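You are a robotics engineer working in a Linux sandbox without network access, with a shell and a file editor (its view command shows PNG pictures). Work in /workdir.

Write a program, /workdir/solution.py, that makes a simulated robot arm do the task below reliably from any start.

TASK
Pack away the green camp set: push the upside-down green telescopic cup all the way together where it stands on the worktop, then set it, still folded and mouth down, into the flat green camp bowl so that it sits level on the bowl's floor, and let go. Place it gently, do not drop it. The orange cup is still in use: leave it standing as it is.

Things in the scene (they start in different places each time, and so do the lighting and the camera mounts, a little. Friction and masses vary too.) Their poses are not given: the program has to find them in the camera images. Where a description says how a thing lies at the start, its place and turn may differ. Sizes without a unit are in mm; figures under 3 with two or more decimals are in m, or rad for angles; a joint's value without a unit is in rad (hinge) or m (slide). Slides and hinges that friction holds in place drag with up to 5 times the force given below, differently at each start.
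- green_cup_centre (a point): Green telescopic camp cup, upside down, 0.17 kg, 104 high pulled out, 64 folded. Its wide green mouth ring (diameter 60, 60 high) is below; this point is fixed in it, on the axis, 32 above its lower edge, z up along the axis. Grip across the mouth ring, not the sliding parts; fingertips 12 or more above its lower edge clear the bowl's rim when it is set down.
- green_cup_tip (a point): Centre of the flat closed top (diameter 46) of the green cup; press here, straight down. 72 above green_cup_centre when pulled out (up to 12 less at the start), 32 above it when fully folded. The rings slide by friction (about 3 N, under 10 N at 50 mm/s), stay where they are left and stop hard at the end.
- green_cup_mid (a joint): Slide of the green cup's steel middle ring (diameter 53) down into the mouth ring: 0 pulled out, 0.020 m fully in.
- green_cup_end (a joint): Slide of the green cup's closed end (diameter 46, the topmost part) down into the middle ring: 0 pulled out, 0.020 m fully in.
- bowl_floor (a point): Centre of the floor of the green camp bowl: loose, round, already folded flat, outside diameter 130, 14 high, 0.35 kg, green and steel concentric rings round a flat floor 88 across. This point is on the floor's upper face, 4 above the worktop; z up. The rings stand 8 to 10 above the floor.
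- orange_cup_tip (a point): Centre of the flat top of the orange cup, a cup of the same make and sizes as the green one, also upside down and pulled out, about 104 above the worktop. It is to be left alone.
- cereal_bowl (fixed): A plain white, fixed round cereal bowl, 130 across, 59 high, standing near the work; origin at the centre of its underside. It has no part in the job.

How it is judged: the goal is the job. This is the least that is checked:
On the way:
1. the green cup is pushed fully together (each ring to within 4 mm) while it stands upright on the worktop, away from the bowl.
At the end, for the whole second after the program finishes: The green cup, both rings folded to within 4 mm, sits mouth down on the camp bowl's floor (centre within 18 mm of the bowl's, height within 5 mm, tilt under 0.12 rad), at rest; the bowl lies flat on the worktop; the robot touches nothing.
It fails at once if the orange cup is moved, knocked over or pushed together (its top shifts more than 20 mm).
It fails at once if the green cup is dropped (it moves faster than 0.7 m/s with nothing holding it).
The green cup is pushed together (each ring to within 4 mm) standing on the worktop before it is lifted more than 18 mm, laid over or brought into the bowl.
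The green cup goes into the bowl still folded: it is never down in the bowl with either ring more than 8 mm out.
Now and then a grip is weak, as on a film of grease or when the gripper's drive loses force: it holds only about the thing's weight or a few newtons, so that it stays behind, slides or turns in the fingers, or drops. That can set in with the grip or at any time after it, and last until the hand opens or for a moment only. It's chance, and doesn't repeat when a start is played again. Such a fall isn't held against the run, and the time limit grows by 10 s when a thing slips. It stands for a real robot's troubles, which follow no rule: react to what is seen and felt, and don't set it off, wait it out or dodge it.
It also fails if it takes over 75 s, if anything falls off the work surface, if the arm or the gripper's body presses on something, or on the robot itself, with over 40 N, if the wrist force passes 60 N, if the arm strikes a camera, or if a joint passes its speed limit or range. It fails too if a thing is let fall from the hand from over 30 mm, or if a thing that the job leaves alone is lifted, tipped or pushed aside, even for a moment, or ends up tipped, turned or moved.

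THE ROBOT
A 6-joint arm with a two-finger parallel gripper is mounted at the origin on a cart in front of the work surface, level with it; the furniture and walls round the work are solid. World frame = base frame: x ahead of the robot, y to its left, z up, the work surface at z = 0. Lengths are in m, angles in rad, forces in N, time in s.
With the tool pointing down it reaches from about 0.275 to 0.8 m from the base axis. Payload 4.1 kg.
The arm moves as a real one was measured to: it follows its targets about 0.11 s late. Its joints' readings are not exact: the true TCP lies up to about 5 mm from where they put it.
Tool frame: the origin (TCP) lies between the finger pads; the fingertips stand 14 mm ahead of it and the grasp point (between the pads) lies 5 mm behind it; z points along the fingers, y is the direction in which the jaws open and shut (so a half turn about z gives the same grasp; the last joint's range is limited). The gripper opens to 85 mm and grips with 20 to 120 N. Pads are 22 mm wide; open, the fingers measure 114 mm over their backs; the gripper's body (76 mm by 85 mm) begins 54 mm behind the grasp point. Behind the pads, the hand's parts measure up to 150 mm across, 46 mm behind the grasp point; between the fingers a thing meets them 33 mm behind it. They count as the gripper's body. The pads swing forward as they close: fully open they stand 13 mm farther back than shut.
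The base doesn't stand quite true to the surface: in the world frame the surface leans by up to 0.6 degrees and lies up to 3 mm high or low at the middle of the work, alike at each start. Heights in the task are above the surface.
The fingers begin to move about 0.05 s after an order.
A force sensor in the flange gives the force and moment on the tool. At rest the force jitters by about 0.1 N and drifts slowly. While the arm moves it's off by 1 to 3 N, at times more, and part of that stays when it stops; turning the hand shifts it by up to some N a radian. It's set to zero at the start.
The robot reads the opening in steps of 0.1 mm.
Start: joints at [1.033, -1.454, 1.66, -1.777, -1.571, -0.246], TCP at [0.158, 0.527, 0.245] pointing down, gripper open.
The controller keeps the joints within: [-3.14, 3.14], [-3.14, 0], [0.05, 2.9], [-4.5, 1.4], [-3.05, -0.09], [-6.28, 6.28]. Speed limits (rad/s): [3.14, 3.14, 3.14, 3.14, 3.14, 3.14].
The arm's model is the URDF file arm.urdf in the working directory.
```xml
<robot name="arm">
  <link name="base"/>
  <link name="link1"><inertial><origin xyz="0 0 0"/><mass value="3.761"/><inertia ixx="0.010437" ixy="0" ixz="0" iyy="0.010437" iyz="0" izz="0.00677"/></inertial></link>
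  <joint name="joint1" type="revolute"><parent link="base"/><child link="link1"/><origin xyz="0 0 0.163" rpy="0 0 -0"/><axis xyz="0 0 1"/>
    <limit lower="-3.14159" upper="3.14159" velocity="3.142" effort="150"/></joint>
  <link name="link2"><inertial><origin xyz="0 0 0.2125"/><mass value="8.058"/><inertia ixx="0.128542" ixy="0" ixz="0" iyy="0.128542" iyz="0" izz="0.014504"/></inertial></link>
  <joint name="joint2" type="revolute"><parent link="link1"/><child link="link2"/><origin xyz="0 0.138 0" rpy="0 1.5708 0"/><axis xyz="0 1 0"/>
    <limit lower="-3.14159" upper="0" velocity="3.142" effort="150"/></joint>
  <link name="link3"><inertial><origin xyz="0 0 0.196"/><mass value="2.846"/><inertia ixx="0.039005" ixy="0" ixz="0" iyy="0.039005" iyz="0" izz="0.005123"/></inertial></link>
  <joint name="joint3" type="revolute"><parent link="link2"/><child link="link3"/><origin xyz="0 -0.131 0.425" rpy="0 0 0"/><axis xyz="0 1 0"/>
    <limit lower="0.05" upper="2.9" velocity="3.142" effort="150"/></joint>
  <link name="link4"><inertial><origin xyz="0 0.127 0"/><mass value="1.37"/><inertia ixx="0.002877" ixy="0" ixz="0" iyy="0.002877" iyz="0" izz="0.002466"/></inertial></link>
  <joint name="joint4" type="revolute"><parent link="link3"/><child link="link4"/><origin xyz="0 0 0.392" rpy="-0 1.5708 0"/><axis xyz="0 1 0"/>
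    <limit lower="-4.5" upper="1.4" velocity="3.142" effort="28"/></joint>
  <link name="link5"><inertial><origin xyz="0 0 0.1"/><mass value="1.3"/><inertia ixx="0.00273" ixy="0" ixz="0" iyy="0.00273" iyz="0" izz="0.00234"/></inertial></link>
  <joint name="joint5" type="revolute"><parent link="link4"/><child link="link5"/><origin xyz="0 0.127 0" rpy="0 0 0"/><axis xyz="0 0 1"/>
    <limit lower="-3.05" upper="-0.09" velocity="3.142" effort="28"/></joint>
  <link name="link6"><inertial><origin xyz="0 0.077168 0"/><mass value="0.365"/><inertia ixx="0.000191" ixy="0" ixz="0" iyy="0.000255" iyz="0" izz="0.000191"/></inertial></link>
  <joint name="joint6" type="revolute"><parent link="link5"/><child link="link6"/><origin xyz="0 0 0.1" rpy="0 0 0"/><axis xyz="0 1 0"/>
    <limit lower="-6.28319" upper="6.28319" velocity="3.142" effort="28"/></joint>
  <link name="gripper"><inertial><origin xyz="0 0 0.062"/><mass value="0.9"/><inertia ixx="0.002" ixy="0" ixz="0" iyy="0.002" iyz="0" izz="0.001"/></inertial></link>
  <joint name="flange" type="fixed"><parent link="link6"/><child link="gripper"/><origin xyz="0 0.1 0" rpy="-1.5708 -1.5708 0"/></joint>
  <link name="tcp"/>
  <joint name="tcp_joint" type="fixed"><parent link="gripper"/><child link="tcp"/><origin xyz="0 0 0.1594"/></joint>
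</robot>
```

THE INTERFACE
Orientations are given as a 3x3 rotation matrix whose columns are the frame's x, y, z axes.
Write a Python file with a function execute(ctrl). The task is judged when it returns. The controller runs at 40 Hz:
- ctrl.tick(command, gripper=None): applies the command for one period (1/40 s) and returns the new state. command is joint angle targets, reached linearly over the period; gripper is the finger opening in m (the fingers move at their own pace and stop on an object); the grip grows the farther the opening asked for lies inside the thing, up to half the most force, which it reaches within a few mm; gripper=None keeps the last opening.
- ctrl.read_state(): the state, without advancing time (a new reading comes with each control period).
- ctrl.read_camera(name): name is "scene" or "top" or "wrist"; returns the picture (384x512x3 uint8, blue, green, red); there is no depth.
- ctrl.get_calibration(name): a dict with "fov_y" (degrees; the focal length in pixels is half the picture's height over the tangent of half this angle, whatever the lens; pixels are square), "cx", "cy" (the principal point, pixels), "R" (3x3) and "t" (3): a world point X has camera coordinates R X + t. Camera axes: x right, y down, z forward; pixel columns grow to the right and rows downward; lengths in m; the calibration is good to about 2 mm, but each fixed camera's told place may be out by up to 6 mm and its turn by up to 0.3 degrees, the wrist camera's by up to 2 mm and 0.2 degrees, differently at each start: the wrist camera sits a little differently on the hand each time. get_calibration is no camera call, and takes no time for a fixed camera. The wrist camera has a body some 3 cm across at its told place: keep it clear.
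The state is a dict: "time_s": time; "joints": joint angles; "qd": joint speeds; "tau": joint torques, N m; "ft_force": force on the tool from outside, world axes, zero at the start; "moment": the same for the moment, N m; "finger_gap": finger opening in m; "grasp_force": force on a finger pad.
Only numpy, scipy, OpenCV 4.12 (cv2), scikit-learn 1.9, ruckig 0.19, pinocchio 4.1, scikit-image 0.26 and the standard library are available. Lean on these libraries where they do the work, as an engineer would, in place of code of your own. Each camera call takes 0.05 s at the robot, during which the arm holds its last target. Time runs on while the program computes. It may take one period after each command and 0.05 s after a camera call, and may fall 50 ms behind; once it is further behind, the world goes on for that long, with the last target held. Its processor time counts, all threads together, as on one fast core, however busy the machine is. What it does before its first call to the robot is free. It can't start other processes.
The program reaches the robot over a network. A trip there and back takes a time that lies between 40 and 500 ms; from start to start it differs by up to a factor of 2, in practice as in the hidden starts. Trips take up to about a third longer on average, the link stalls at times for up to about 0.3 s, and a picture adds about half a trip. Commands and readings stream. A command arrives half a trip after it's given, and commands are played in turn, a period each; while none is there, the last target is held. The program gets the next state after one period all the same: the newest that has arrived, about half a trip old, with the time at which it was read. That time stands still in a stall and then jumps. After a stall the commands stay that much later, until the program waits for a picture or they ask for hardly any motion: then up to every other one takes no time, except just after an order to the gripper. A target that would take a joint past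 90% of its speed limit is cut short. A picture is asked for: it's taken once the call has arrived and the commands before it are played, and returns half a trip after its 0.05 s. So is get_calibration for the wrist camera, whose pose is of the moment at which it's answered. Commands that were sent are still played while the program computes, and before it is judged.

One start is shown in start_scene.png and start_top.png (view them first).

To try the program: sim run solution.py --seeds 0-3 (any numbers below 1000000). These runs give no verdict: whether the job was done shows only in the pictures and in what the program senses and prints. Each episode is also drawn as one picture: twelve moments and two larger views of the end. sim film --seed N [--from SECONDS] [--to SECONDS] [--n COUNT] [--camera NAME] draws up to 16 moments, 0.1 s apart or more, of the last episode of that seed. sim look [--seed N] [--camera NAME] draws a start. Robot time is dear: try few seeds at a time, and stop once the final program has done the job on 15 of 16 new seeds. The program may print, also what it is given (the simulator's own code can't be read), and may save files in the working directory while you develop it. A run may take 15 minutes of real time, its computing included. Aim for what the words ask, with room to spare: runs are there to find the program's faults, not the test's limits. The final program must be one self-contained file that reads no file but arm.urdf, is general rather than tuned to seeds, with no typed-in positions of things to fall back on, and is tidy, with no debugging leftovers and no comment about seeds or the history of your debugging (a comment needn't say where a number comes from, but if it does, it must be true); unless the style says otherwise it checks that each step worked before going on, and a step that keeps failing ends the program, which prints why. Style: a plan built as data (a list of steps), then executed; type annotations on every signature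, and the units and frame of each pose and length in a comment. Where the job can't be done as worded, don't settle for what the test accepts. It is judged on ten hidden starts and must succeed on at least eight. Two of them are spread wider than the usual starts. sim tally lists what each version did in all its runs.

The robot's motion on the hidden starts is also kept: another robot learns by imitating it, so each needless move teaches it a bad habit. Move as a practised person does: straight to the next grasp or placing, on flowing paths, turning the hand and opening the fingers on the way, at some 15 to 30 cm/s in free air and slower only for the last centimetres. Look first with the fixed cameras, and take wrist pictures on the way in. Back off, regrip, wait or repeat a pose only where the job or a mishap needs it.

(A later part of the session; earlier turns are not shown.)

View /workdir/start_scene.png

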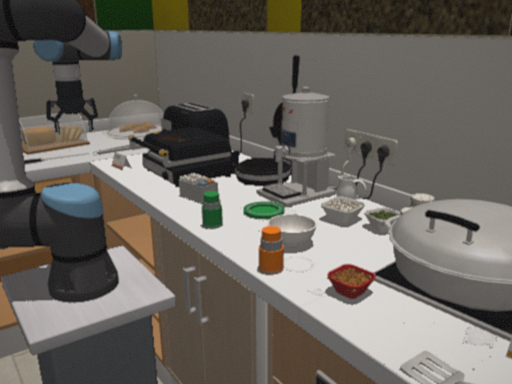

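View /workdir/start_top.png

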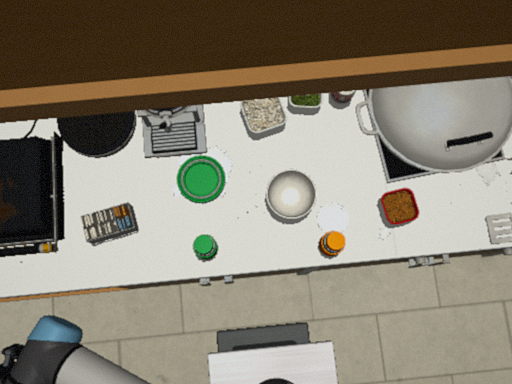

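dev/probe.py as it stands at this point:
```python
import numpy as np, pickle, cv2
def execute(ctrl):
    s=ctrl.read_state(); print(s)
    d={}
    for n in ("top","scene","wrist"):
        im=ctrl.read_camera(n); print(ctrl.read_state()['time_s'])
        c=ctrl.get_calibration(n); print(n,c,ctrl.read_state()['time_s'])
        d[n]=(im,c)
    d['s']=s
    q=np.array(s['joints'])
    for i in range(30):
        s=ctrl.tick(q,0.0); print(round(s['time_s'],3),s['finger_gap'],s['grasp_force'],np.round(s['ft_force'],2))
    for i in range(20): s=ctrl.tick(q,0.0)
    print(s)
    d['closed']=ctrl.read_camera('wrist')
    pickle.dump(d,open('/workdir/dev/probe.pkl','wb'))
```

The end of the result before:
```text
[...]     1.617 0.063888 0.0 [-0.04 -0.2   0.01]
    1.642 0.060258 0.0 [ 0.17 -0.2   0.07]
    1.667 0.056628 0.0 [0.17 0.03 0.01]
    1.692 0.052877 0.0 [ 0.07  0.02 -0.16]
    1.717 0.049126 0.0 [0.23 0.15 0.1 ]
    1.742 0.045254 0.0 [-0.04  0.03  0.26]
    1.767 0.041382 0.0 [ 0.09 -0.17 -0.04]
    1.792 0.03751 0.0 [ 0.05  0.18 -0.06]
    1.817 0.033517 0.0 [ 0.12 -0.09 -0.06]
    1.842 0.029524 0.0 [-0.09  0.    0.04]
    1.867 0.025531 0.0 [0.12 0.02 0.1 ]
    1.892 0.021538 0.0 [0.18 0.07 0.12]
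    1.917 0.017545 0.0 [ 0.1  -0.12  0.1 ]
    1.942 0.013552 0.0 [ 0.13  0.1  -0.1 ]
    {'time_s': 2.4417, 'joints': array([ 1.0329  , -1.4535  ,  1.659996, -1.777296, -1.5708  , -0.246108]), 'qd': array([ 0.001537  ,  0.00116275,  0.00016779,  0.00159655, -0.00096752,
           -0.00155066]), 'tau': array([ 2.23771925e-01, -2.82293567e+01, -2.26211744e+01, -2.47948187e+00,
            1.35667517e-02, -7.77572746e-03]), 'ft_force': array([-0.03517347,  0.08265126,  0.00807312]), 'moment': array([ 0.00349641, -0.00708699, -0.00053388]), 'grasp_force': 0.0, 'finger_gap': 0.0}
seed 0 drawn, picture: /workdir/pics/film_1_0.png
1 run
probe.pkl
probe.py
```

```bash
cd /workdir; cat > dev/a.py <<'E'
import pickle,numpy as np,pinocchio as pin,cv2
np.set_printoptions(precision=4,suppress=True)
d=pickle.load(open('dev/probe.pkl','rb'))
m=pin.buildModelFromUrdf('arm.urdf');da=m.createData();f=m.getFrameId('tcp')
pin.framesForwardKinematics(m,da,d['s']['joints']);T=da.oMf[f];print(T)
for n in('top','scene','wrist'):
    c=d[n][1];print(n,-c['R'].T@c['t'])
c=d['wrist'][1]
print(T.rotation.T@(-c['R'].T@c['t']-T.translation));print(T.rotation.T@c['R'].T)
im=d['top'][0];c=d['top'][1]
F=192/np.tan(np.radians(c['fov_y']/2))
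im=cv2.resize(im,None,fx=3,fy=3,interpolation=cv2.INTER_CUBIC)
for x in np.arange(.3,.91,.1):
  for y in np.arange(-.6,.71,.1):
    p=c['R']@[x,y,0]+c['t'];u=(F*p[0]/p[2]+c['cx']+.5)*3;v=(F*p[1]/p[2]+c['cy']+.5)*3
    cv2.circle(im,(int(u),int(v)),2,(0,0,255),-1);cv2.putText(im,f'{x:.1f},{y:.1f}',(int(u),int(v)),0,.4,(255,0,0))
cv2.imwrite('m1.png',im)
cv2.imwrite('m2.png',np.hstack([d['wrist'][0],d['closed']]))
E
python dev/a.py
```

View /workdir/m1.png

View /workdir/m2.png

```text
  R =
    0.287662     0.957732  4.79056e-06
    0.957732    -0.287662 -6.09304e-06
-4.45744e-06  6.34081e-06           -1
  p = 0.158206 0.526737 0.245305

top [0.2833 0.0455 1.3773]
scene [-0.239  -1.0383  0.5124]
wrist [0.1679 0.602  0.3731]
[ 0.0749 -0.0124 -0.1278]
[[-0.0002 -0.9562 -0.2928]
 [ 1.     -0.0002  0.0001]
 [-0.0002 -0.2928  0.9562]]
```

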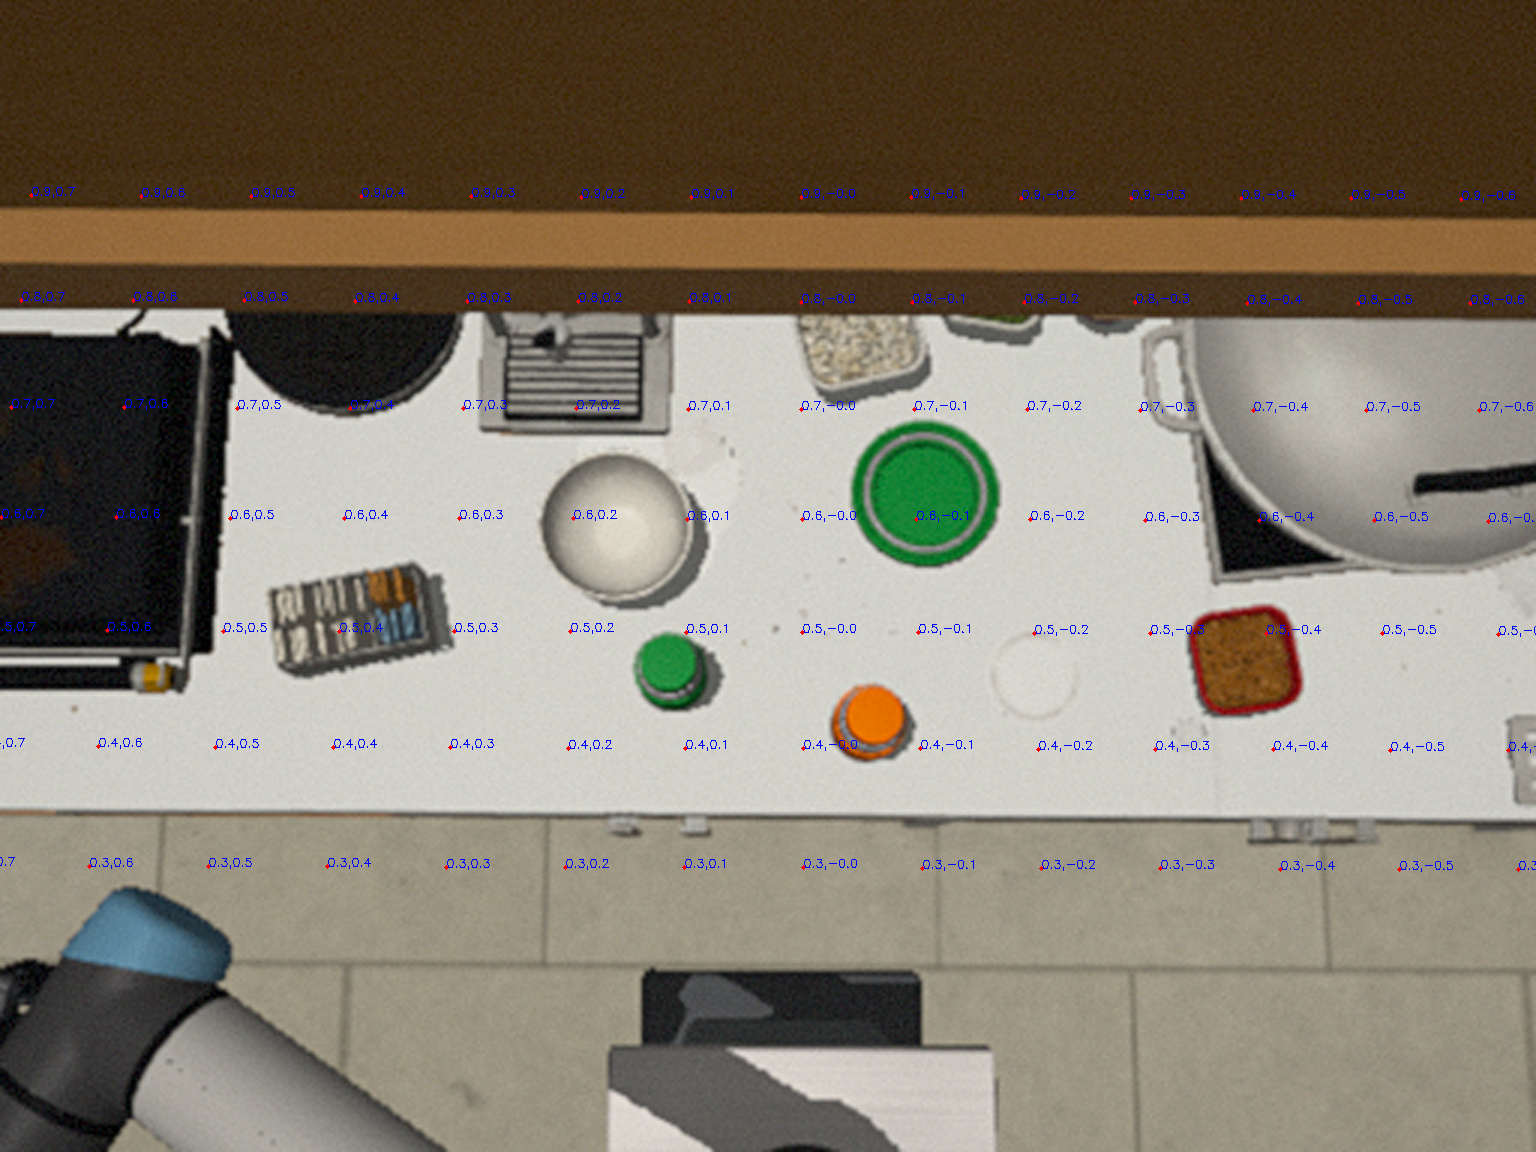

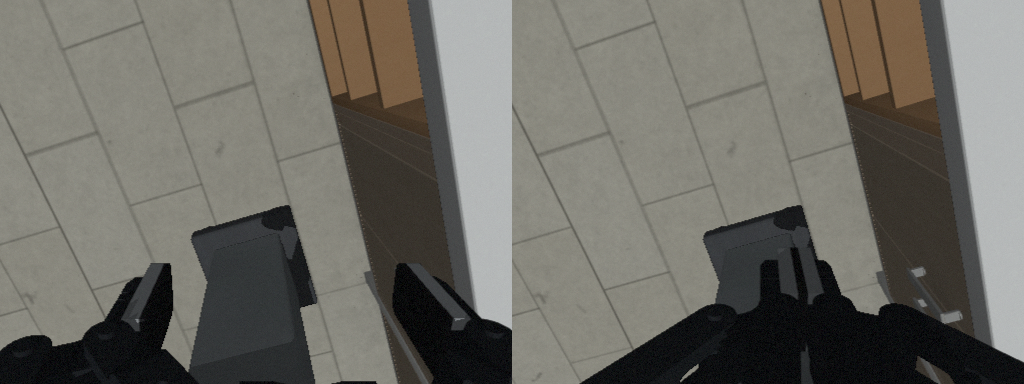

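```bash
cd /workdir; cat > dev/explore.py <<'E'
import numpy as np, pickle, cv2, pinocchio as pin
m=pin.buildModelFromUrdf('arm.urdf');da=m.createData();fid=m.getFrameId('tcp')
def fk(q):
    pin.framesForwardKinematics(m,da,np.array(q));return da.oMf[fid].copy()
def rot(y): return np.array([[np.cos(y),np.sin(y),0],[np.sin(y),-np.cos(y),0],[0,0,-1]])
def ik(p,q):
    G=pin.SE3(rot(p[3]),np.array(p[:3]));q=q.copy()
    for _ in range(10):
        e=pin.log6(fk(q).actInv(G)).vector
        if np.linalg.norm(e)<1e-7:break
        q+=np.linalg.solve(pin.computeFrameJacobian(m,da,q,fid),e)
    return q
def back(c,u,v,z):
    F=192/np.tan(np.radians(c['fov_y']/2));o=-c['R'].T@c['t'];d=c['R'].T@[(u-c['cx'])/F,(v-c['cy'])/F,1]
    return o+d*(z-o[2])/d[2]
def green(im):
    h=cv2.cvtColor(im,cv2.COLOR_BGR2HSV);return cv2.inRange(h,(55,80,30),(85,255,255))
def execute(ctrl):
    log=[];pics=[]
    S={'q':np.array(ctrl.read_state()['joints'])}
    T=fk(S['q']);S['p']=np.r_[T.translation,np.arctan2(T.rotation[1,0],T.rotation[0,0])]
    def tick(p,g=None):
        S['q']=ik(p,S['q']);S['p']=np.array(p);s=ctrl.tick(S['q'],g);log.append((S['p'].copy(),g,s,fk(s['joints']).translation));return s
    def move(p,T,g=None):
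        a=S['p'].copy();n=int(T*40)
        for i in range(1,n+1):
            u=i/n;tick(a+(np.array(p)-a)*(10*u**3-15*u**4+6*u**5),g)
    def pic(tag,n='wrist'):
        for _ in range(8):tick(S['p'])
        im=ctrl.read_camera(n);c=ctrl.get_calibration(n);s=ctrl.read_state();pics.append((tag,n,im,c,s,len(log)))
        if n=='wrist':
            T=fk(s['joints']);print(tag,np.round(T.rotation.T@(-c['R'].T@c['t']-T.translation),4))
        return im,c
    pic('start');pic('scene','scene');im,c=pic('top','top')
    k=cv2.morphologyEx(green(im),cv2.MORPH_CLOSE,np.ones((7,7),np.uint8))
    n,l,st,ce=cv2.connectedComponentsWithStats(k);o=np.argsort(-st[1:,4])+1
    bowl=back(c,*ce[o[0]],.01);cup=back(c,*ce[o[1]],.06);print(bowl,cup)
    yaw=0.3
    move([cup[0],cup[1],.19,yaw],2.5,0.0);im,c=pic('look')
    k=cv2.morphologyEx(green(im),cv2.MORPH_CLOSE,np.ones((31,31),np.uint8))
    n,l,st,ce=cv2.connectedComponentsWithStats(k)
    cs=[back(c,*ce[i],.055) for i in range(1,n) if st[i,4]>2000];cup2=min(cs,key=lambda p:np.linalg.norm(p-cup));print(cup2)
    bowl+=cup2-cup;x,y=cup2[:2]
    move([x,y,.128,yaw],1);pic('near');f0=ctrl.read_state()['ft_force'][2]
    z=.128
    while z>.066:
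        z-=(.03 if z>.088 else .002)/40;s=tick([x,y,z,yaw])
        if z<.086 and s['ft_force'][2]-f0>25:break
    zs=z;print('stop',z);pic('pressed')
    move([x,y,z+.008,yaw],.5);move(S['p'],.8,.085);pic('open')
    move([x,y,z-.043,yaw],1);pic('around')
    for g in(.064,.061,.060,.059,.058,.057,.055,.05):
        move(S['p'],.6,g);print(g,log[-1][2]['finger_gap'],log[-1][2]['grasp_force'])
    move(S['p'],.6,.057)
    pic('grip');z=S['p'][2];move([x,y,z+.03,yaw],1);pic('lift');move([x,y,z+.13,yaw],1)
    move([bowl[0],bowl[1],z+.13,yaw],1.5);move([bowl[0],bowl[1],z+.03,yaw],1);pic('hover');f0=ctrl.read_state()['ft_force'][2]
    move([bowl[0],bowl[1],z+.010,yaw],.6);zz=z+.01
    while zz>z-.005:
        zz-=.003/40;s=tick([*bowl[:2],zz,yaw])
        if s['ft_force'][2]-f0>12:break
    print('down',zz-z);pic('down');move(S['p'],.8,.08);move([*bowl[:2],.12,yaw],1);pic('end')
    pickle.dump((log,pics),open('/workdir/dev/ex.pkl','wb'))
E
sim run dev/explore.py --seeds 0; python - <<'E'
import pickle,numpy as np,cv2
log,pics=pickle.load(open('/workdir/dev/ex.pkl','rb'))
a=[p[2] for p in pics if p[1]=='wrist'][1:];a+=[a[0]*0]*(12-len(a))
cv2.imwrite('/workdir/m1.png',np.vstack([np.hstack(a[i:i+3]) for i in (0,3,6,9)]))
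np.set_printoptions(precision=2,suppress=True,linewidth=150)
for i,(p,g,s,t) in enumerate(log):
    if i>160 and i%4==0: print(i,round(s['time_s'],2),round(p[2]*1e3,2),round(t[2]*1e3,2),s['ft_force'],s['moment'],round(s['finger_gap']*1e3,1),round(s['grasp_force'],1))
E
```

View /workdir/m1.png

```text
seed 0: ran (38.66 s)
  peaks (forces smoothed over 0.04 s; joint_speed as a share of its limit): {'wrist_N': 34.07, 'joint_speed': 0.29}
  printed:
    start [ 0.0749 -0.0124 -0.1278]
    [ 0.62076247 -0.10695855  0.01      ] [0.45725869 0.10991638 0.06      ]
    look [ 0.0749 -0.0124 -0.1278]
    [0.45853241 0.10967661 0.055     ]
    near [ 0.0749 -0.0124 -0.1278]
    stop 0.07510000000000133
    pressed [ 0.0749 -0.0124 -0.1278]
    open [ 0.0749 -0.0124 -0.1278]
    around [ 0.0749 -0.0124 -0.1278]
    0.064 0.064009 0.0
    0.061 0.060984000000000003 0.23998341523110867
    0.06 0.060016 0.5211045406758785
    0.059 0.059411 26.018423438072205
    0.058 0.059048 55.87587654590607
    0.057 0.058927 62.65219688415527
    0.055 0.058927 62.65233278274536
    0.05 0.058927 62.65195369720459
    grip [ 0.0749 -0.0124 -0.1278]
    lift [ 0.0749 -0.0124 -0.1278]
    hover [ 0.0749 -0.0124 -0.1278]
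    down 0.0038500000000001103
    down [ 0.0749 -0.0124 -0.1278]
    end [ 0.0749 -0.0124 -0.1278]
seed 0 drawn, picture: /workdir/pics/film_2_0.png
1 run
164 5.91 130.51 157.68 [ 5.87 -4.82  0.3 ] [-0.17 -0.2  -0.05] 0.0 0.0
168 6.01 128.23 146.75 [ 5.77 -3.97  0.05] [-0.16 -0.2  -0.05] 0.0 0.0
172 6.11 128.0 137.68 [ 5.75 -4.38 -0.15] [-0.16 -0.2  -0.05] 0.0 0.0
176 6.21 128.0 131.64 [ 5.63 -4.9  -0.28] [-0.18 -0.21 -0.06] 0.0 0.0
180 6.88 127.25 128.0 [ 5.66 -4.4   0.11] [-0.16 -0.21 -0.05] 0.0 0.0
184 6.98 124.25 128.0 [ 5.73 -4.36  0.24] [-0.16 -0.21 -0.06] 0.0 0.0
188 7.08 121.25 128.0 [ 6.07 -4.47 -0.04] [-0.16 -0.2  -0.05] 0.0 0.0
192 7.18 118.25 127.17 [ 5.58 -4.17  0.62] [-0.16 -0.21 -0.06] 0.0 0.0
196 7.28 115.25 124.61 [ 6.12 -4.42  0.1 ] [-0.16 -0.2  -0.06] 0.0 0.0
200 7.38 112.25 121.67 [ 5.91 -4.8   0.23] [-0.17 -0.2  -0.06] 0.0 0.0
204 7.48 109.25 118.67 [ 6.06 -4.42 -0.03] [-0.17 -0.21 -0.06] 0.0 0.0
208 7.58 106.25 115.68 [ 6.24 -4.39 -0.03] [-0.16 -0.21 -0.05] 0.0 0.0
212 7.68 103.25 112.67 [ 5.47 -4.44  0.21] [-0.16 -0.2  -0.06] 0.0 0.0
216 7.78 100.25 109.83 [ 5.5  -4.    2.66] [-0.14 -0.07 -0.05] 0.0 1.5
220 7.88 97.25 106.86 [ 5.38 -4.57  3.54] [-0.14 -0.1  -0.05] 0.0 1.5
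224 7.98 94.25 103.87 [ 5.24 -4.67  3.04] [-0.13 -0.13 -0.05] 0.0 1.5
228 8.08 91.25 100.87 [ 5.9  -4.09  3.17] [-0.12 -0.18 -0.06] 0.0 1.5
232 8.18 88.25 97.88 [ 5.72 -4.35  3.2 ] [-0.11 -0.2  -0.06] 0.0 1.5
236 8.28 87.35 95.05 [ 4.47 -4.29 11.1 ] [-0.08  0.09 -0.06] 0.0 5.4
240 8.38 87.15 92.29 [ 3.55 -4.3  11.24] [-0.08  0.27 -0.05] 0.0 5.4
244 8.48 86.95 89.45 [ 4.33 -4.41 10.77] [-0.07  0.18 -0.05] 0.0 5.4
248 8.58 86.75 88.2 [ 4.39 -3.92 10.38] [-0.06  0.16 -0.05] 0.0 5.2
252 8.68 86.55 87.84 [ 4.12 -4.23 10.37] [-0.07  0.19 -0.05] 0.0 5.2
256 8.78 86.35 87.62 [ 4.42 -4.08 10.41] [-0.07  0.19 -0.06] 0.0 5.2
260 8.88 86.15 87.41 [ 4.14 -4.19 10.36] [-0.07  0.2  -0.05] 0.0 5.2
264 8.98 85.95 87.22 [ 4.   -4.37 10.77] [-0.07  0.2  -0.05] 0.0 5.2
268 9.08 85.75 87.02 [ 3.82 -4.33 10.59] [-0.07  0.2  -0.05] 0.0 5.2
272 9.18 85.55 86.82 [ 3.97 -4.34 10.69] [-0.07  0.19 -0.06] 0.0 5.2
276 9.28 85.35 86.61 [ 4.16 -4.3  10.72] [-0.07  0.2  -0.05] 0.0 5.2
280 9.38 85.15 86.41 [ 4.38 -4.05 10.49] [-0.06  0.18 -0.05] 0.0 5.2
284 9.48 84.95 86.21 [ 4.31 -4.34 10.57] [-0.07  0.18 -0.05] 0.0 5.2
288 9.58 84.75 86.02 [ 4.17 -4.39 10.57] [-0.07  0.19 -0.05] 0.0 5.2
292 9.68 84.55 85.81 [ 4.28 -4.48 10.53] [-0.07  0.18 -0.05] 0.0 5.2
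296 9.78 84.35 85.62 [ 4.14 -4.57 10.47] [-0.08  0.18 -0.05] 0.0 5.2
300 9.88 84.15 85.41 [ 4.25 -4.65 10.49] [-0.07  0.18 -0.05] 0.0 5.2
304 9.98 83.95 85.22 [ 4.2  -4.45 10.62] [-0.08  0.17 -0.05] 0.0 5.2
308 10.08 83.75 85.01 [ 4.28 -4.24 10.64] [-0.07  0.17 -0.05] 0.0 5.2
312 10.18 83.55 84.81 [ 4.34 -4.41 10.55] [-0.06  0.17 -0.06] 0.0 5.2
316 10.28 83.35 84.62 [ 4.52 -4.29 10.67] [-0.06  0.17 -0.05] 0.0 5.2
320 10.38 83.15 84.42 [ 4.1  -4.46 10.76] [-0.06  0.17 -0.05] 0.0 5.2
324 10.48 82.95 84.22 [ 4.51 -4.31 10.72] [-0.06  0.16 -0.06] 0.0 5.2
328 10.58 82.75 84.02 [ 4.34 -4.36 10.66] [-0.05  0.16 -0.05] 0.0 5.2
332 10.68 82.55 83.82 [ 4.56 -4.21 10.79] [-0.06  0.16 -0.06] 0.0 5.2
336 10.78 82.35 83.62 [ 4.22 -4.52 10.84] [-0.06  0.16 -0.05] 0.0 5.2
340 10.88 82.15 83.42 [ 4.25 -4.18 11.12] [-0.05  0.16 -0.05] 0.0 5.2
344 10.98 81.95 83.22 [ 4.57 -4.19 10.72] [-0.05  0.15 -0.06] 0.0 5.2
348 11.08 81.75 83.02 [ 4.39 -4.42 10.42] [-0.05  0.15 -0.05] 0.0 5.2
352 11.18 81.55 82.82 [ 4.33 -4.2  10.43] [-0.06  0.16 -0.06] 0.0 5.2
356 11.28 81.35 82.62 [ 4.25 -4.41 10.39] [-0.05  0.15 -0.05] 0.0 5.2
360 11.38 81.15 82.42 [ 3.94 -4.32 10.46] [-0.05  0.16 -0.05] 0.0 5.2
364 11.48 80.95 82.22 [ 4.12 -4.12 10.28] [-0.05  0.15 -0.05] 0.0 5.2
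368 11.58 80.75 82.02 [ 4.28 -4.24 10.37] [-0.04  0.15 -0.06] 0.0 5.2
372 11.68 80.55 81.82 [ 4.36 -4.06 10.73] [-0.05  0.14 -0.05] 0.0 5.2
376 11.78 80.35 81.62 [ 4.67 -4.22 10.51] [-0.05  0.14 -0.05] 0.0 5.2
380 11.88 80.15 81.42 [ 4.26 -4.25 10.41] [-0.04  0.13 -0.05] 0.0 5.2
384 11.98 79.95 81.22 [ 4.67 -4.16 10.56] [-0.04  0.14 -0.06] 0.0 5.2
388 12.08 79.75 81.02 [ 4.45 -4.26 10.53] [-0.04  0.13 -0.05] 0.0 5.2
392 12.18 79.55 80.82 [ 4.51 -4.05 10.43] [-0.05  0.12 -0.05] 0.0 5.2
396 12.28 79.35 80.62 [ 4.48 -4.17 10.33] [-0.04  0.13 -0.05] 0.0 5.2
400 12.38 79.15 80.42 [ 4.35 -3.75 10.57] [-0.03  0.12 -0.06] 0.0 5.2
404 12.48 78.95 80.22 [ 4.54 -3.99 10.64] [-0.03  0.12 -0.05] 0.0 5.2
408 12.58 78.75 80.03 [ 4.65 -3.96 10.47] [-0.03  0.12 -0.05] 0.0 5.2
412 12.68 78.55 79.82 [ 4.58 -3.99 10.37] [-0.03  0.12 -0.05] 0.0 5.2
416 12.78 78.35 79.62 [ 4.52 -3.91 10.65] [-0.03  0.11 -0.06] 0.0 5.2
420 12.88 78.15 79.42 [ 4.65 -3.89 10.68] [-0.03  0.12 -0.06] 0.0 5.2
424 12.98 77.95 79.22 [ 4.58 -4.02 10.74] [-0.03  0.11 -0.06] 0.0 5.2
428 13.08 77.75 79.03 [ 4.81 -4.   10.78] [-0.03  0.1  -0.06] 0.0 5.2
432 13.18 77.55 78.83 [ 4.65 -3.9  10.59] [-0.03  0.11 -0.05] 0.0 5.2
436 13.28 77.35 78.63 [ 4.55 -4.35 10.6 ] [-0.03  0.1  -0.05] 0.0 5.2
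440 13.38 77.15 78.42 [ 4.65 -4.08 10.43] [-0.03  0.1  -0.05] 0.0 5.2
444 13.48 76.95 78.22 [ 4.26 -3.87 10.55] [-0.02  0.1  -0.05] 0.0 5.2
448 13.58 76.75 78.02 [ 4.45 -3.93 10.71] [-0.03  0.1  -0.05] 0.0 5.2
452 13.68 76.55 77.83 [ 4.63 -3.95 10.62] [-0.03  0.11 -0.05] 0.0 5.2
456 13.78 76.35 77.62 [ 4.56 -3.9  10.65] [-0.03  0.09 -0.05] 0.0 5.2
460 13.88 76.15 77.43 [ 4.62 -4.1  10.37] [-0.02  0.09 -0.05] 0.0 5.2
464 13.98 75.95 77.27 [ 3.97 -4.02 12.95] [-0.02  0.23 -0.05] 0.0 6.3
468 14.08 75.75 77.21 [ 2.94 -3.99 15.84] [-0.03  0.5  -0.05] 0.0 7.7
472 14.18 75.55 77.14 [ 2.14 -4.06 18.72] [-0.03  0.76 -0.05] 0.0 9.2
476 14.28 75.35 77.08 [ 0.96 -4.01 21.49] [-0.04  1.02 -0.05] 0.0 10.6
480 14.38 75.15 77.02 [ 0.09 -4.24 24.21] [-0.05  1.29 -0.06] 0.0 12.1
484 14.48 75.1 76.96 [-0.78 -4.19 27.29] [-0.07  1.55 -0.06] 0.0 13.5
488 14.58 75.1 76.9 [-1.56 -4.06 29.95] [-0.08  1.81 -0.05] 0.0 15.0
492 15.26 75.31 76.83 [-2.92 -4.36 33.17] [-0.09  2.13 -0.05] 0.0 16.5
496 15.36 76.98 76.83 [-2.75 -4.44 33.16] [-0.09  2.13 -0.05] 0.0 16.5
500 15.46 79.85 76.83 [-2.55 -4.24 33.22] [-0.09  2.1  -0.05] 0.0 16.4
504 15.56 82.27 76.94 [-0.78 -4.67 24.42] [-0.07  1.54 -0.05] 0.0 12.1
508 15.66 83.09 77.53 [ 6.54 -4.35 -0.5 ] [-0.12 -0.26 -0.06] 0.0 0.1
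512 15.76 83.1 79.52 [ 6.43 -4.34 -0.16] [-0.16 -0.21 -0.06] 0.0 0.0
516 15.86 83.1 81.82 [ 5.54 -4.43 -0.17] [-0.16 -0.19 -0.05] 0.0 0.0
520 15.96 83.1 82.88 [ 5.59 -4.24 -0.23] [-0.15 -0.2  -0.06] 1.5 0.0
524 16.06 83.1 83.08 [ 5.81 -4.32 -0.31] [-0.16 -0.19 -0.05] 15.9 0.0
528 16.16 83.1 83.1 [ 5.63 -4.   -0.32] [-0.16 -0.19 -0.05] 30.7 0.0
532 16.26 83.1 83.1 [ 5.67 -4.04 -0.24] [-0.15 -0.19 -0.06] 45.7 0.0
536 16.36 83.1 83.1 [ 5.73 -4.03 -0.22] [-0.16 -0.19 -0.05] 60.5 0.0
540 16.46 83.1 83.1 [ 5.69 -4.34 -0.23] [-0.16 -0.2  -0.06] 74.5 0.0
544 16.56 83.1 83.1 [ 5.51 -4.28 -0.27] [-0.16 -0.19 -0.05] 84.8 0.0
548 16.66 83.1 83.1 [ 5.64 -4.22 -0.23] [-0.15 -0.2  -0.06] 84.9 0.0
552 17.33 82.91 83.1 [ 5.53 -4.11 -0.35] [-0.15 -0.2  -0.05] 84.9 0.0
556 17.43 81.03 83.1 [ 5.63 -4.24 -0.37] [-0.16 -0.2  -0.05] 84.9 0.0
560 17.53 76.39 83.1 [ 5.63 -4.14 -0.52] [-0.16 -0.2  -0.06] 84.9 0.0
564 17.63 69.06 82.82 [ 5.6  -3.98 -0.4 ] [-0.17 -0.19 -0.05] 84.9 0.0
568 17.73 59.99 81.07 [ 5.38 -4.05 -0.  ] [-0.15 -0.2  -0.05] 84.9 0.0
572 17.83 50.53 76.71 [ 5.63 -4.06  0.42] [-0.15 -0.2  -0.05] 84.9 0.0
576 17.93 42.18 69.89 [ 5.84 -4.19  0.97] [-0.16 -0.21 -0.06] 84.9 0.0
580 18.03 36.13 61.18 [ 5.67 -4.55  0.55] [-0.16 -0.2  -0.06] 84.9 0.0
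584 18.13 32.92 51.92 [ 5.33 -4.45 -0.07] [-0.16 -0.21 -0.06] 84.9 0.0
588 18.23 32.11 43.54 [ 5.25 -5.34 -0.3 ] [-0.17 -0.19 -0.05] 84.9 0.0
592 18.33 32.1 37.23 [ 6.03 -5.01 -0.01] [-0.18 -0.2  -0.05] 84.9 0.0
596 18.43 32.1 33.66 [ 5.42 -4.66  0.14] [-0.16 -0.2  -0.06] 84.9 0.0
600 19.11 32.1 32.1 [ 5.86 -4.73  0.51] [-0.16 -0.2  -0.05] 84.9 0.0
604 19.21 32.1 32.1 [ 5.74 -4.65  0.15] [-0.16 -0.2  -0.06] 84.9 0.0
608 19.31 32.1 32.1 [ 5.86 -4.59  0.24] [-0.16 -0.21 -0.05] 83.6 0.0
612 19.41 32.1 32.1 [ 5.65 -4.51  0.5 ] [-0.17 -0.2  -0.06] 70.5 0.0
616 19.51 32.1 32.1 [ 5.78 -4.73  0.35] [-0.16 -0.2  -0.05] 64.0 0.0
620 19.61 32.1 32.1 [ 5.81 -4.49  0.23] [-0.16 -0.2  -0.06] 64.0 0.0
624 19.71 32.1 32.1 [ 5.65 -4.46  0.57] [-0.16 -0.2  -0.05] 64.0 0.0
628 19.81 32.1 32.1 [ 6.12 -4.47  0.24] [-0.17 -0.2  -0.05] 64.0 0.0
632 19.91 32.1 32.1 [ 5.85 -4.59  0.2 ] [-0.16 -0.21 -0.05] 62.6 0.0
636 20.01 32.1 32.12 [ 5.37 -4.    0.67] [-0.04 -0.15 -0.06] 61.0 0.3
640 20.11 32.1 32.11 [ 5.8  -4.22  0.83] [-0.04 -0.15 -0.05] 61.0 0.2
644 20.21 32.1 32.11 [ 5.63 -3.94  0.69] [-0.05 -0.15 -0.06] 61.0 0.2
648 20.31 32.1 32.12 [ 5.44 -3.83  0.85] [-0.04 -0.16 -0.05] 61.0 0.2
652 20.41 32.1 32.11 [ 5.39 -3.76  0.93] [-0.04 -0.16 -0.05] 61.0 0.2
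656 20.51 32.1 32.12 [ 5.79 -4.19  0.35] [-0.12 -0.2  -0.06] 60.3 0.0
660 20.61 32.1 32.12 [ 5.48 -4.02  1.19] [-0.04 -0.13 -0.06] 60.0 0.5
664 20.71 32.1 32.12 [ 5.56 -3.8   0.92] [-0.04 -0.13 -0.05] 60.0 0.5
668 20.81 32.1 32.12 [ 5.37 -4.02  0.89] [-0.04 -0.14 -0.05] 60.0 0.5
672 20.91 32.1 32.12 [ 5.55 -3.91  1.02] [-0.04 -0.14 -0.05] 60.0 0.5
676 21.01 32.1 32.12 [ 5.4  -3.99  0.96] [-0.04 -0.13 -0.05] 60.0 0.5
680 21.11 32.1 32.17 [ 4.83 -4.5   7.35] [-0.14  0.13 -0.06] 59.5 20.8
684 21.21 32.1 32.27 [ 4.79 -4.1   3.7 ] [-0.06  0.02 -0.05] 59.4 26.0
688 21.31 32.1 32.27 [ 4.8  -4.15  3.59] [-0.06  0.01 -0.05] 59.4 26.0
692 21.41 32.1 32.27 [ 4.64 -3.73  4.07] [-0.06  0.01 -0.05] 59.4 26.0
696 21.51 32.1 32.27 [ 4.81 -3.92  3.84] [-0.05  0.01 -0.05] 59.4 26.0
700 21.61 32.1 32.27 [ 4.81 -4.01  3.72] [-0.05  0.01 -0.05] 59.4 26.0
704 21.71 32.1 32.33 [ 5.05 -4.52  7.35] [-0.13  0.08 -0.05] 59.0 51.6
708 21.81 32.1 32.4 [ 4.14 -4.2   6.6 ] [-0.06  0.22 -0.05] 59.0 55.9
712 21.91 32.1 32.4 [ 4.27 -4.13  6.67] [-0.06  0.22 -0.05] 59.0 55.9
716 22.01 32.1 32.4 [ 4.28 -4.09  6.73] [-0.05  0.22 -0.05] 59.0 55.9
720 22.11 32.1 32.4 [ 4.34 -4.12  6.54] [-0.05  0.22 -0.05] 59.0 55.9
724 22.21 32.1 32.4 [ 4.47 -4.25  6.62] [-0.05  0.22 -0.05] 59.0 55.9
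728 22.31 32.1 32.43 [ 4.26 -4.3   7.13] [-0.08  0.23 -0.05] 58.9 62.8
732 22.41 32.1 32.43 [ 4.37 -4.12  7.29] [-0.05  0.27 -0.05] 58.9 62.7
736 22.51 32.1 32.43 [ 4.14 -3.96  7.38] [-0.05  0.27 -0.05] 58.9 62.7
740 22.61 32.1 32.43 [ 3.93 -4.06  7.29] [-0.06  0.27 -0.05] 58.9 62.7
744 22.71 32.1 32.43 [ 4.43 -4.02  7.34] [-0.05  0.27 -0.05] 58.9 62.7
748 22.81 32.1 32.43 [ 3.88 -4.25  7.38] [-0.05  0.27 -0.05] 58.9 62.7
752 22.91 32.1 32.43 [ 4.   -3.95  7.2 ] [-0.05  0.27 -0.06] 58.9 62.7
756 23.01 32.1 32.43 [ 4.08 -3.96  7.37] [-0.06  0.27 -0.05] 58.9 62.7
760 23.11 32.1 32.43 [ 4.19 -4.16  7.3 ] [-0.06  0.27 -0.05] 58.9 62.7
764 23.21 32.1 32.43 [ 4.23 -4.14  7.18] [-0.05  0.27 -0.05] 58.9 62.7
768 23.31 32.1 32.43 [ 4.16 -3.94  7.27] [-0.05  0.27 -0.05] 58.9 62.7
772 23.41 32.1 32.43 [ 3.97 -4.11  7.37] [-0.05  0.27 -0.05] 58.9 62.7
776 23.51 32.1 32.43 [ 4.22 -4.19  7.4 ] [-0.06  0.27 -0.05] 58.9 62.7
780 23.61 32.1 32.43 [ 4.12 -4.04  7.28] [-0.05  0.27 -0.05] 58.9 62.7
784 23.71 32.1 32.43 [ 4.11 -4.11  7.09] [-0.05  0.27 -0.05] 58.9 62.7
788 23.81 32.1 32.43 [ 3.97 -4.1   7.38] [-0.05  0.27 -0.06] 58.9 62.7
792 23.91 32.1 32.44 [ 4.36 -4.29  7.41] [-0.06  0.27 -0.05] 58.9 62.7
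796 24.01 32.1 32.43 [ 3.81 -4.29  7.58] [-0.05  0.27 -0.05] 58.9 62.7
800 24.11 32.1 32.43 [ 4.21 -4.04  7.52] [-0.06  0.27 -0.06] 58.9 62.7
804 24.21 32.1 32.43 [ 4.11 -4.11  7.15] [-0.05  0.27 -0.05] 58.9 62.7
808 24.31 32.1 32.43 [ 3.96 -4.22  7.19] [-0.06  0.27 -0.05] 58.9 62.7
812 24.41 32.1 32.44 [ 4.03 -3.9   7.34] [-0.06  0.26 -0.05] 58.9 62.7
816 24.51 32.1 32.43 [ 4.16 -4.38  7.42] [-0.06  0.27 -0.05] 58.9 62.7
820 24.61 32.1 32.43 [ 4.35 -4.01  7.4 ] [-0.05  0.27 -0.05] 58.9 62.7
824 25.28 32.21 32.43 [ 4.1  -4.37  7.44] [-0.05  0.27 -0.05] 58.9 62.7
828 25.38 33.32 32.44 [ 4.17 -4.15  7.05] [-0.05  0.27 -0.05] 58.9 62.7
832 25.48 36.05 32.43 [ 4.13 -4.06  7.22] [-0.05  0.25 -0.05] 58.9 62.7
836 25.58 40.36 32.5 [ 6.65 -4.32  0.09] [-0.14 -0.3  -0.06] 58.9 64.1
840 25.68 45.7 33.23 [ 5.47 -4.33 -1.88] [-0.16 -0.2  -0.05] 58.9 64.5
844 25.78 51.26 35.71 [ 5.81 -4.12 -1.7 ] [-0.17 -0.2  -0.06] 58.9 64.5
848 25.88 56.17 39.75 [ 5.71 -4.46 -2.04] [-0.17 -0.21 -0.05] 58.9 64.5
852 25.98 59.73 44.87 [ 5.55 -4.31 -1.43] [-0.16 -0.2  -0.05] 58.9 64.5
856 26.08 61.62 50.32 [ 5.44 -4.6  -1.46] [-0.17 -0.2  -0.06] 58.9 64.5
860 26.18 62.1 55.26 [ 5.52 -4.62 -1.96] [-0.17 -0.2  -0.05] 58.9 64.5
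864 26.28 62.1 58.97 [ 5.46 -4.21 -1.97] [-0.17 -0.2  -0.05] 58.9 64.5
868 26.38 62.1 61.1 [ 5.3  -5.   -2.06] [-0.17 -0.2  -0.05] 58.9 64.5
872 27.06 62.48 61.99 [ 5.49 -4.73 -2.24] [-0.18 -0.2  -0.05] 58.9 64.5
876 27.16 66.15 61.99 [ 5.45 -4.81 -2.14] [-0.18 -0.2  -0.05] 58.9 64.5
880 27.26 75.26 61.99 [ 5.57 -4.66 -2.23] [-0.17 -0.2  -0.06] 58.9 64.5
884 27.36 89.62 62.53 [ 5.4  -4.74 -2.57] [-0.18 -0.2  -0.06] 58.9 64.5
888 27.46 107.42 65.96 [ 5.44 -4.52 -2.56] [-0.16 -0.2  -0.05] 58.9 64.5
892 27.56 125.95 74.34 [ 5.65 -4.56 -2.93] [-0.16 -0.19 -0.05] 58.9 64.5
896 27.66 142.33 87.82 [ 5.77 -4.11 -2.36] [-0.17 -0.2  -0.06] 58.9 64.5
900 27.76 154.21 104.9 [ 5.47 -4.05 -1.86] [-0.18 -0.2  -0.06] 58.9 64.5
904 27.86 160.49 123.06 [ 5.64 -4.71 -1.66] [-0.16 -0.21 -0.05] 58.9 64.5
908 27.96 162.08 139.53 [ 5.85 -4.82 -1.64] [-0.18 -0.2  -0.05] 58.9 64.5
912 28.06 162.1 151.91 [ 6.24 -4.75 -0.77] [-0.17 -0.21 -0.05] 58.9 64.5
916 28.16 162.1 159.0 [ 5.98 -4.43 -1.53] [-0.17 -0.2  -0.05] 58.9 64.5
920 28.26 162.1 161.5 [ 5.36 -4.23 -2.11] [-0.16 -0.19 -0.05] 58.9 64.5
924 28.36 162.1 161.92 [ 5.6  -4.04 -1.71] [-0.12 -0.17 -0.06] 58.9 64.5
928 28.46 162.1 161.99 [ 4.8  -3.75 -2.2 ] [-0.07 -0.14 -0.05] 58.9 64.5
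932 28.56 162.1 162.0 [ 4.77 -3.98 -2.04] [-0.05 -0.12 -0.05] 58.9 64.5
936 28.66 162.1 162.05 [ 5.13 -3.71 -1.16] [-0.03 -0.12 -0.05] 58.9 64.5
940 28.76 162.1 162.08 [ 4.81 -3.56 -1.44] [-0.05 -0.13 -0.05] 58.9 64.5
944 28.86 162.1 162.13 [ 4.83 -4.22 -1.3 ] [-0.1  -0.14 -0.05] 58.9 64.5
948 28.96 162.1 162.16 [ 5.42 -3.22 -1.11] [-0.13 -0.17 -0.05] 58.9 64.5
952 29.06 162.1 162.16 [ 5.67 -3.78 -0.81] [-0.16 -0.2  -0.05] 58.9 64.5
956 29.16 162.1 162.14 [ 7.12 -5.33 -1.12] [-0.2  -0.23 -0.05] 58.9 64.5
960 29.26 162.1 162.07 [ 5.51 -4.93 -1.48] [-0.23 -0.26 -0.06] 58.9 64.5
964 29.36 162.1 161.98 [ 5.92 -5.51 -1.42] [-0.26 -0.28 -0.05] 58.9 64.5
968 29.46 162.1 161.89 [ 5.78 -4.68 -1.64] [-0.28 -0.29 -0.05] 58.9 64.5
972 29.56 161.72 161.83 [ 5.97 -4.74 -2.17] [-0.26 -0.28 -0.05] 58.9 64.5
976 29.66 158.05 161.86 [ 6.31 -5.05 -2.15] [-0.26 -0.26 -0.05] 58.9 64.5
980 29.76 148.94 161.82 [ 5.87 -4.04 -1.48] [-0.18 -0.23 -0.05] 58.9 64.5
984 29.86 134.58 161.36 [ 5.93 -3.92 -1.17] [-0.16 -0.2  -0.05] 58.9 64.5
988 29.96 116.78 157.93 [ 5.83 -3.96 -0.96] [-0.16 -0.2  -0.06] 58.9 64.5
992 30.06 98.25 149.62 [ 5.64 -4.7  -0.5 ] [-0.18 -0.21 -0.05] 58.9 64.5
996 30.16 81.87 136.07 [ 5.74 -4.45 -0.76] [-0.17 -0.21 -0.05] 58.9 64.5
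1000 30.26 69.99 118.97 [ 5.95 -3.92 -1.64] [-0.17 -0.21 -0.06] 58.9 64.5
1004 30.36 63.71 100.77 [ 5.76 -4.74 -2.48] [-0.17 -0.21 -0.06] 58.9 64.5
1008 30.46 62.12 84.29 [ 5.82 -4.92 -2.23] [-0.18 -0.21 -0.05] 58.9 64.5
1012 30.56 62.1 71.91 [ 5.42 -4.97 -2.05] [-0.17 -0.2  -0.05] 58.9 64.5
1016 30.66 62.1 64.9 [ 5.76 -4.76 -1.9 ] [-0.17 -0.21 -0.05] 58.9 64.5
1020 31.33 61.78 61.93 [ 5.78 -4.3  -1.02] [-0.16 -0.21 -0.06] 58.9 64.5
1024 31.43 59.06 61.93 [ 5.73 -4.56 -1.26] [-0.16 -0.21 -0.06] 58.9 64.5
1028 31.53 53.66 61.92 [ 5.84 -4.51 -1.11] [-0.16 -0.2  -0.06] 58.9 64.5
1032 31.63 47.6 61.5 [ 5.72 -4.43 -0.76] [-0.16 -0.2  -0.05] 58.9 64.5
1036 31.73 43.39 59.06 [ 5.99 -4.19 -0.51] [-0.17 -0.21 -0.05] 58.9 64.5
1040 31.83 42.11 54.15 [ 6.08 -3.95 -1.39] [-0.16 -0.22 -0.06] 58.9 64.5
1044 31.93 41.88 48.39 [ 5.57 -4.58 -1.98] [-0.17 -0.21 -0.06] 58.9 64.5
1048 32.03 41.58 44.03 [ 5.79 -4.26 -1.59] [-0.16 -0.21 -0.06] 58.9 64.5
1052 32.13 41.28 42.24 [ 5.69 -4.44 -1.52] [-0.17 -0.22 -0.05] 58.9 64.5
1056 32.23 40.98 41.76 [ 5.74 -4.4  -1.55] [-0.17 -0.21 -0.05] 58.9 64.5
1060 32.33 40.68 41.45 [ 5.62 -4.46 -1.37] [-0.16 -0.2  -0.06] 58.9 64.5
1064 32.43 40.38 41.15 [ 5.75 -4.51 -1.58] [-0.16 -0.2  -0.05] 58.9 64.5
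1068 32.53 40.08 40.85 [ 5.78 -4.53 -1.69] [-0.17 -0.2  -0.06] 58.9 64.5
1072 32.63 39.78 40.55 [ 5.85 -4.87 -1.52] [-0.17 -0.21 -0.05] 58.9 64.5
1076 32.73 39.48 40.25 [ 5.61 -4.68 -1.36] [-0.17 -0.21 -0.06] 58.9 64.5
1080 32.83 39.18 39.96 [ 5.47 -4.6  -1.31] [-0.17 -0.2  -0.05] 58.9 64.5
1084 32.93 38.88 39.65 [ 5.45 -4.8  -1.03] [-0.17 -0.19 -0.05] 58.9 64.5
1088 33.03 38.58 39.35 [ 5.38 -4.67 -1.14] [-0.16 -0.2  -0.05] 58.9 64.5
1092 33.13 38.28 39.05 [ 5.76 -4.35 -1.38] [-0.16 -0.2  -0.05] 58.9 64.5
1096 33.23 37.98 38.75 [ 5.75 -4.55 -0.92] [-0.16 -0.2  -0.05] 58.9 64.5
1100 33.33 37.68 38.45 [ 5.6  -4.4  -1.36] [-0.17 -0.21 -0.05] 58.9 64.5
1104 33.43 37.38 38.15 [ 5.97 -4.59 -0.91] [-0.16 -0.21 -0.05] 58.9 64.5
1108 33.53 37.08 37.85 [ 5.19 -3.94  1.  ] [-0.07 -0.08 -0.06] 58.9 64.5
1112 33.63 36.78 37.8 [ 4.74 -3.75  2.98] [-0.11  0.05 -0.07] 58.9 64.5
1116 33.73 36.48 37.74 [ 4.1  -3.36  5.92] [-0.09  0.2  -0.08] 58.9 64.8
1120 33.83 36.18 37.68 [ 3.87 -3.31  8.71] [-0.05  0.35 -0.08] 58.9 65.1
1124 33.93 35.95 37.62 [ 2.75 -3.18 11.7 ] [-0.02  0.52 -0.08] 58.9 65.4
1128 34.03 35.95 37.57 [ 1.96 -2.96 14.93] [ 0.05  0.74 -0.07] 58.9 65.6
1132 34.71 35.95 37.51 [ 0.6  -2.84 19.93] [ 0.29  1.25 -0.04] 58.9 66.1
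1136 34.81 35.95 37.51 [ 0.81 -2.79 19.83] [ 0.29  1.25 -0.05] 58.9 66.1
1140 34.91 35.95 37.51 [ 0.64 -2.74 20.01] [ 0.29  1.26 -0.05] 58.9 66.1
1144 35.01 35.95 36.45 [ 5.62 -4.41 -0.44] [-0.16 -0.18 -0.05] 67.0 0.0
1148 35.11 35.95 36.01 [ 5.98 -4.28  0.02] [-0.16 -0.2  -0.06] 79.5 0.0
1152 35.21 35.95 35.96 [ 5.63 -4.24  0.06] [-0.16 -0.21 -0.06] 80.0 0.0
1156 35.31 35.95 35.95 [ 5.34 -4.26  0.22] [-0.16 -0.2  -0.06] 80.0 0.0
1160 35.41 35.95 35.95 [ 5.59 -4.27  0.34] [-0.16 -0.2  -0.06] 80.0 0.0
1164 35.51 35.96 35.95 [ 5.76 -4.3  -0.05] [-0.16 -0.2  -0.05] 80.0 0.0
1168 35.61 37.3 35.95 [ 5.67 -4.48 -0.08] [-0.16 -0.2  -0.06] 80.0 0.0
1172 35.71 42.58 35.95 [ 5.64 -4.58 -0.07] [-0.17 -0.21 -0.05] 80.0 0.0
1176 35.81 52.57 36.03 [ 5.88 -4.17 -0.03] [-0.17 -0.2  -0.05] 80.0 0.0
1180 35.91 66.33 37.38 [ 5.68 -4.79 -0.52] [-0.17 -0.2  -0.05] 80.0 0.0
1184 36.01 81.91 42.19 [ 5.74 -4.45 -0.23] [-0.17 -0.19 -0.06] 80.0 0.0
1188 36.11 96.87 51.46 [ 5.46 -4.55 -0.74] [-0.17 -0.2  -0.06] 80.0 0.0
1192 36.21 108.94 64.56 [ 5.31 -5.32 -0.91] [-0.16 -0.2  -0.05] 80.0 0.0
1196 36.31 116.6 79.69 [ 5.53 -4.96 -0.16] [-0.16 -0.2  -0.05] 80.0 0.0
1200 36.41 119.68 94.56 [ 5.33 -3.63 -0.88] [-0.17 -0.2  -0.05] 80.0 0.0
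1204 36.51 120.0 106.91 [ 6.28 -4.78  0.18] [-0.17 -0.2  -0.06] 80.0 0.0
1208 36.61 120.0 115.15 [ 5.66 -4.3  -0.04] [-0.17 -0.19 -0.05] 80.0 0.0
```

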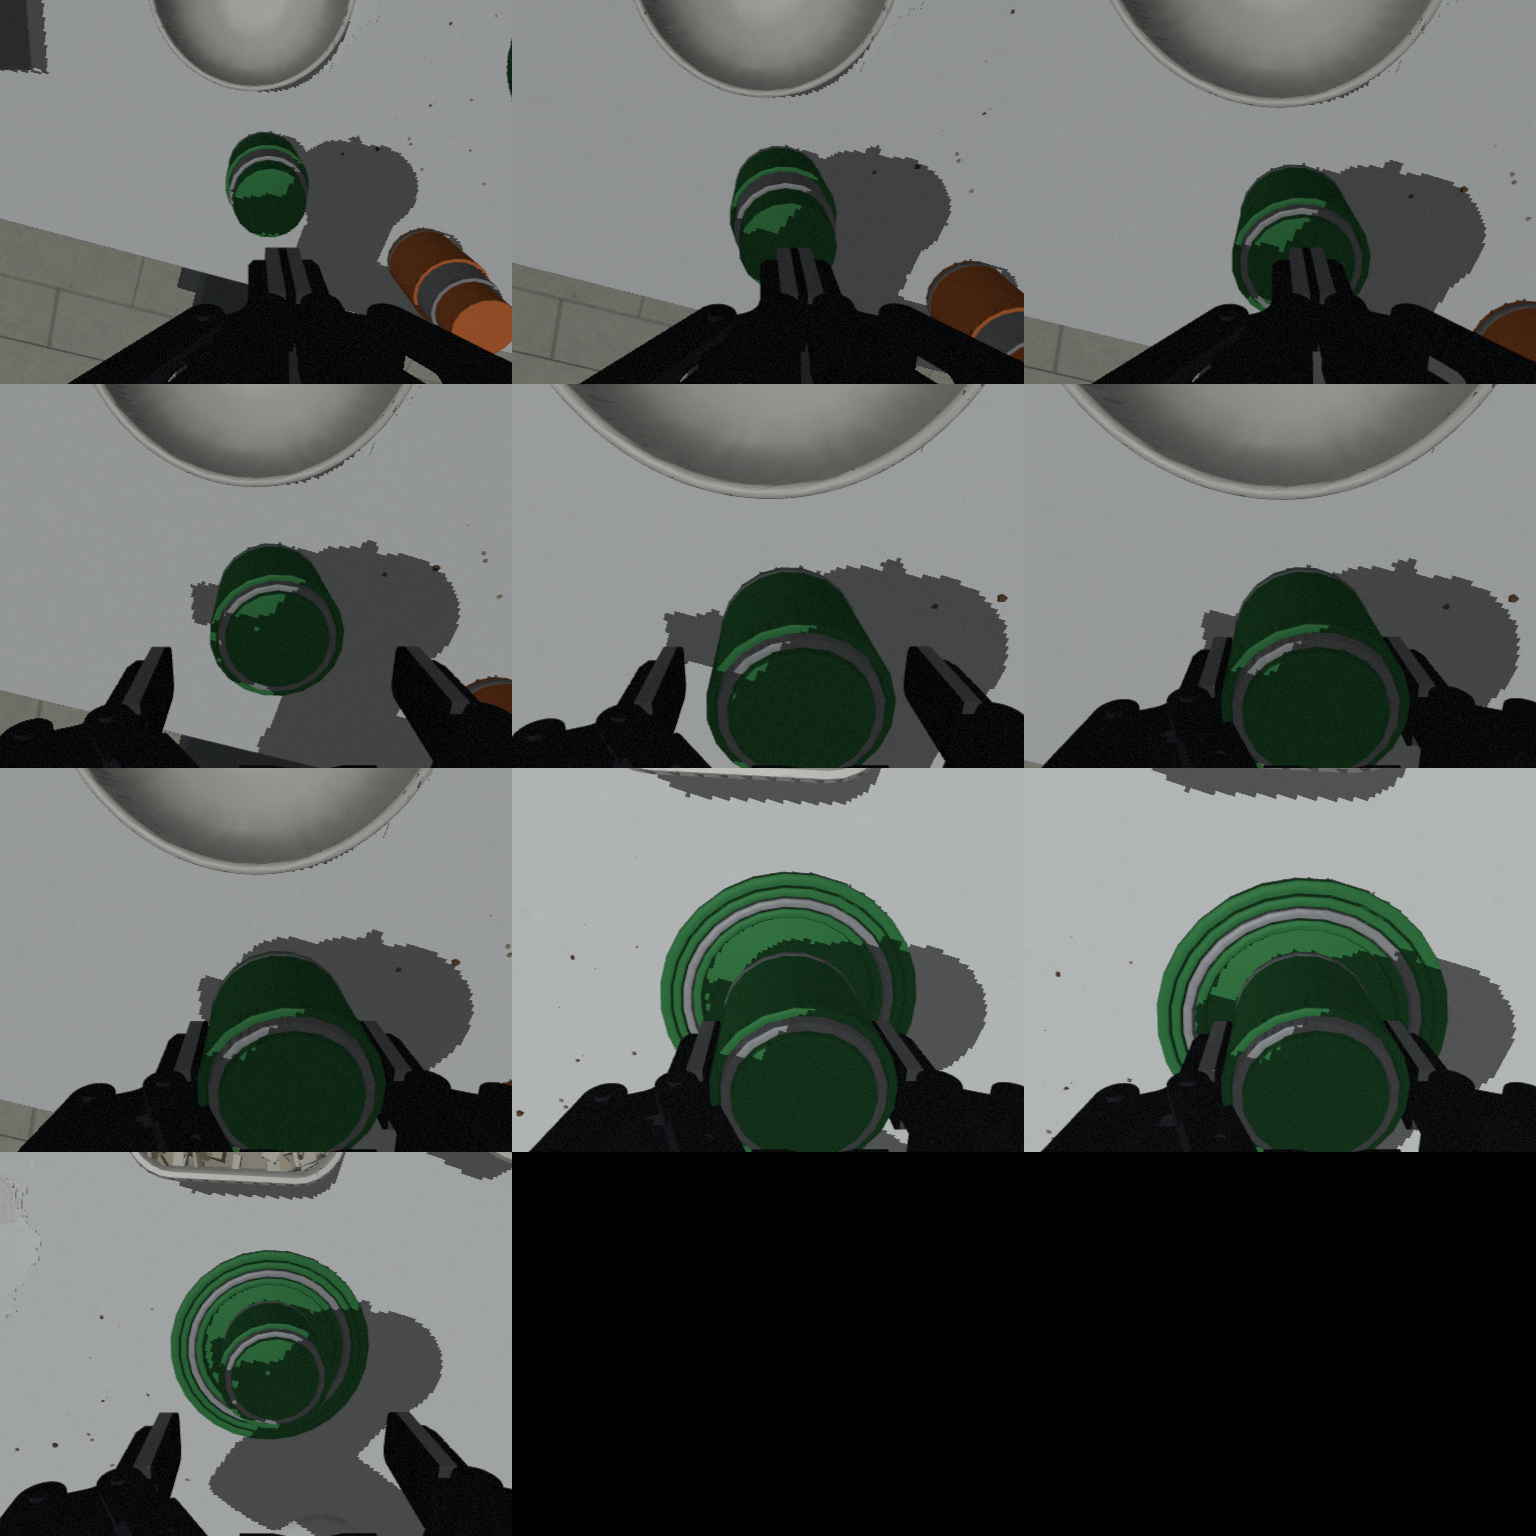

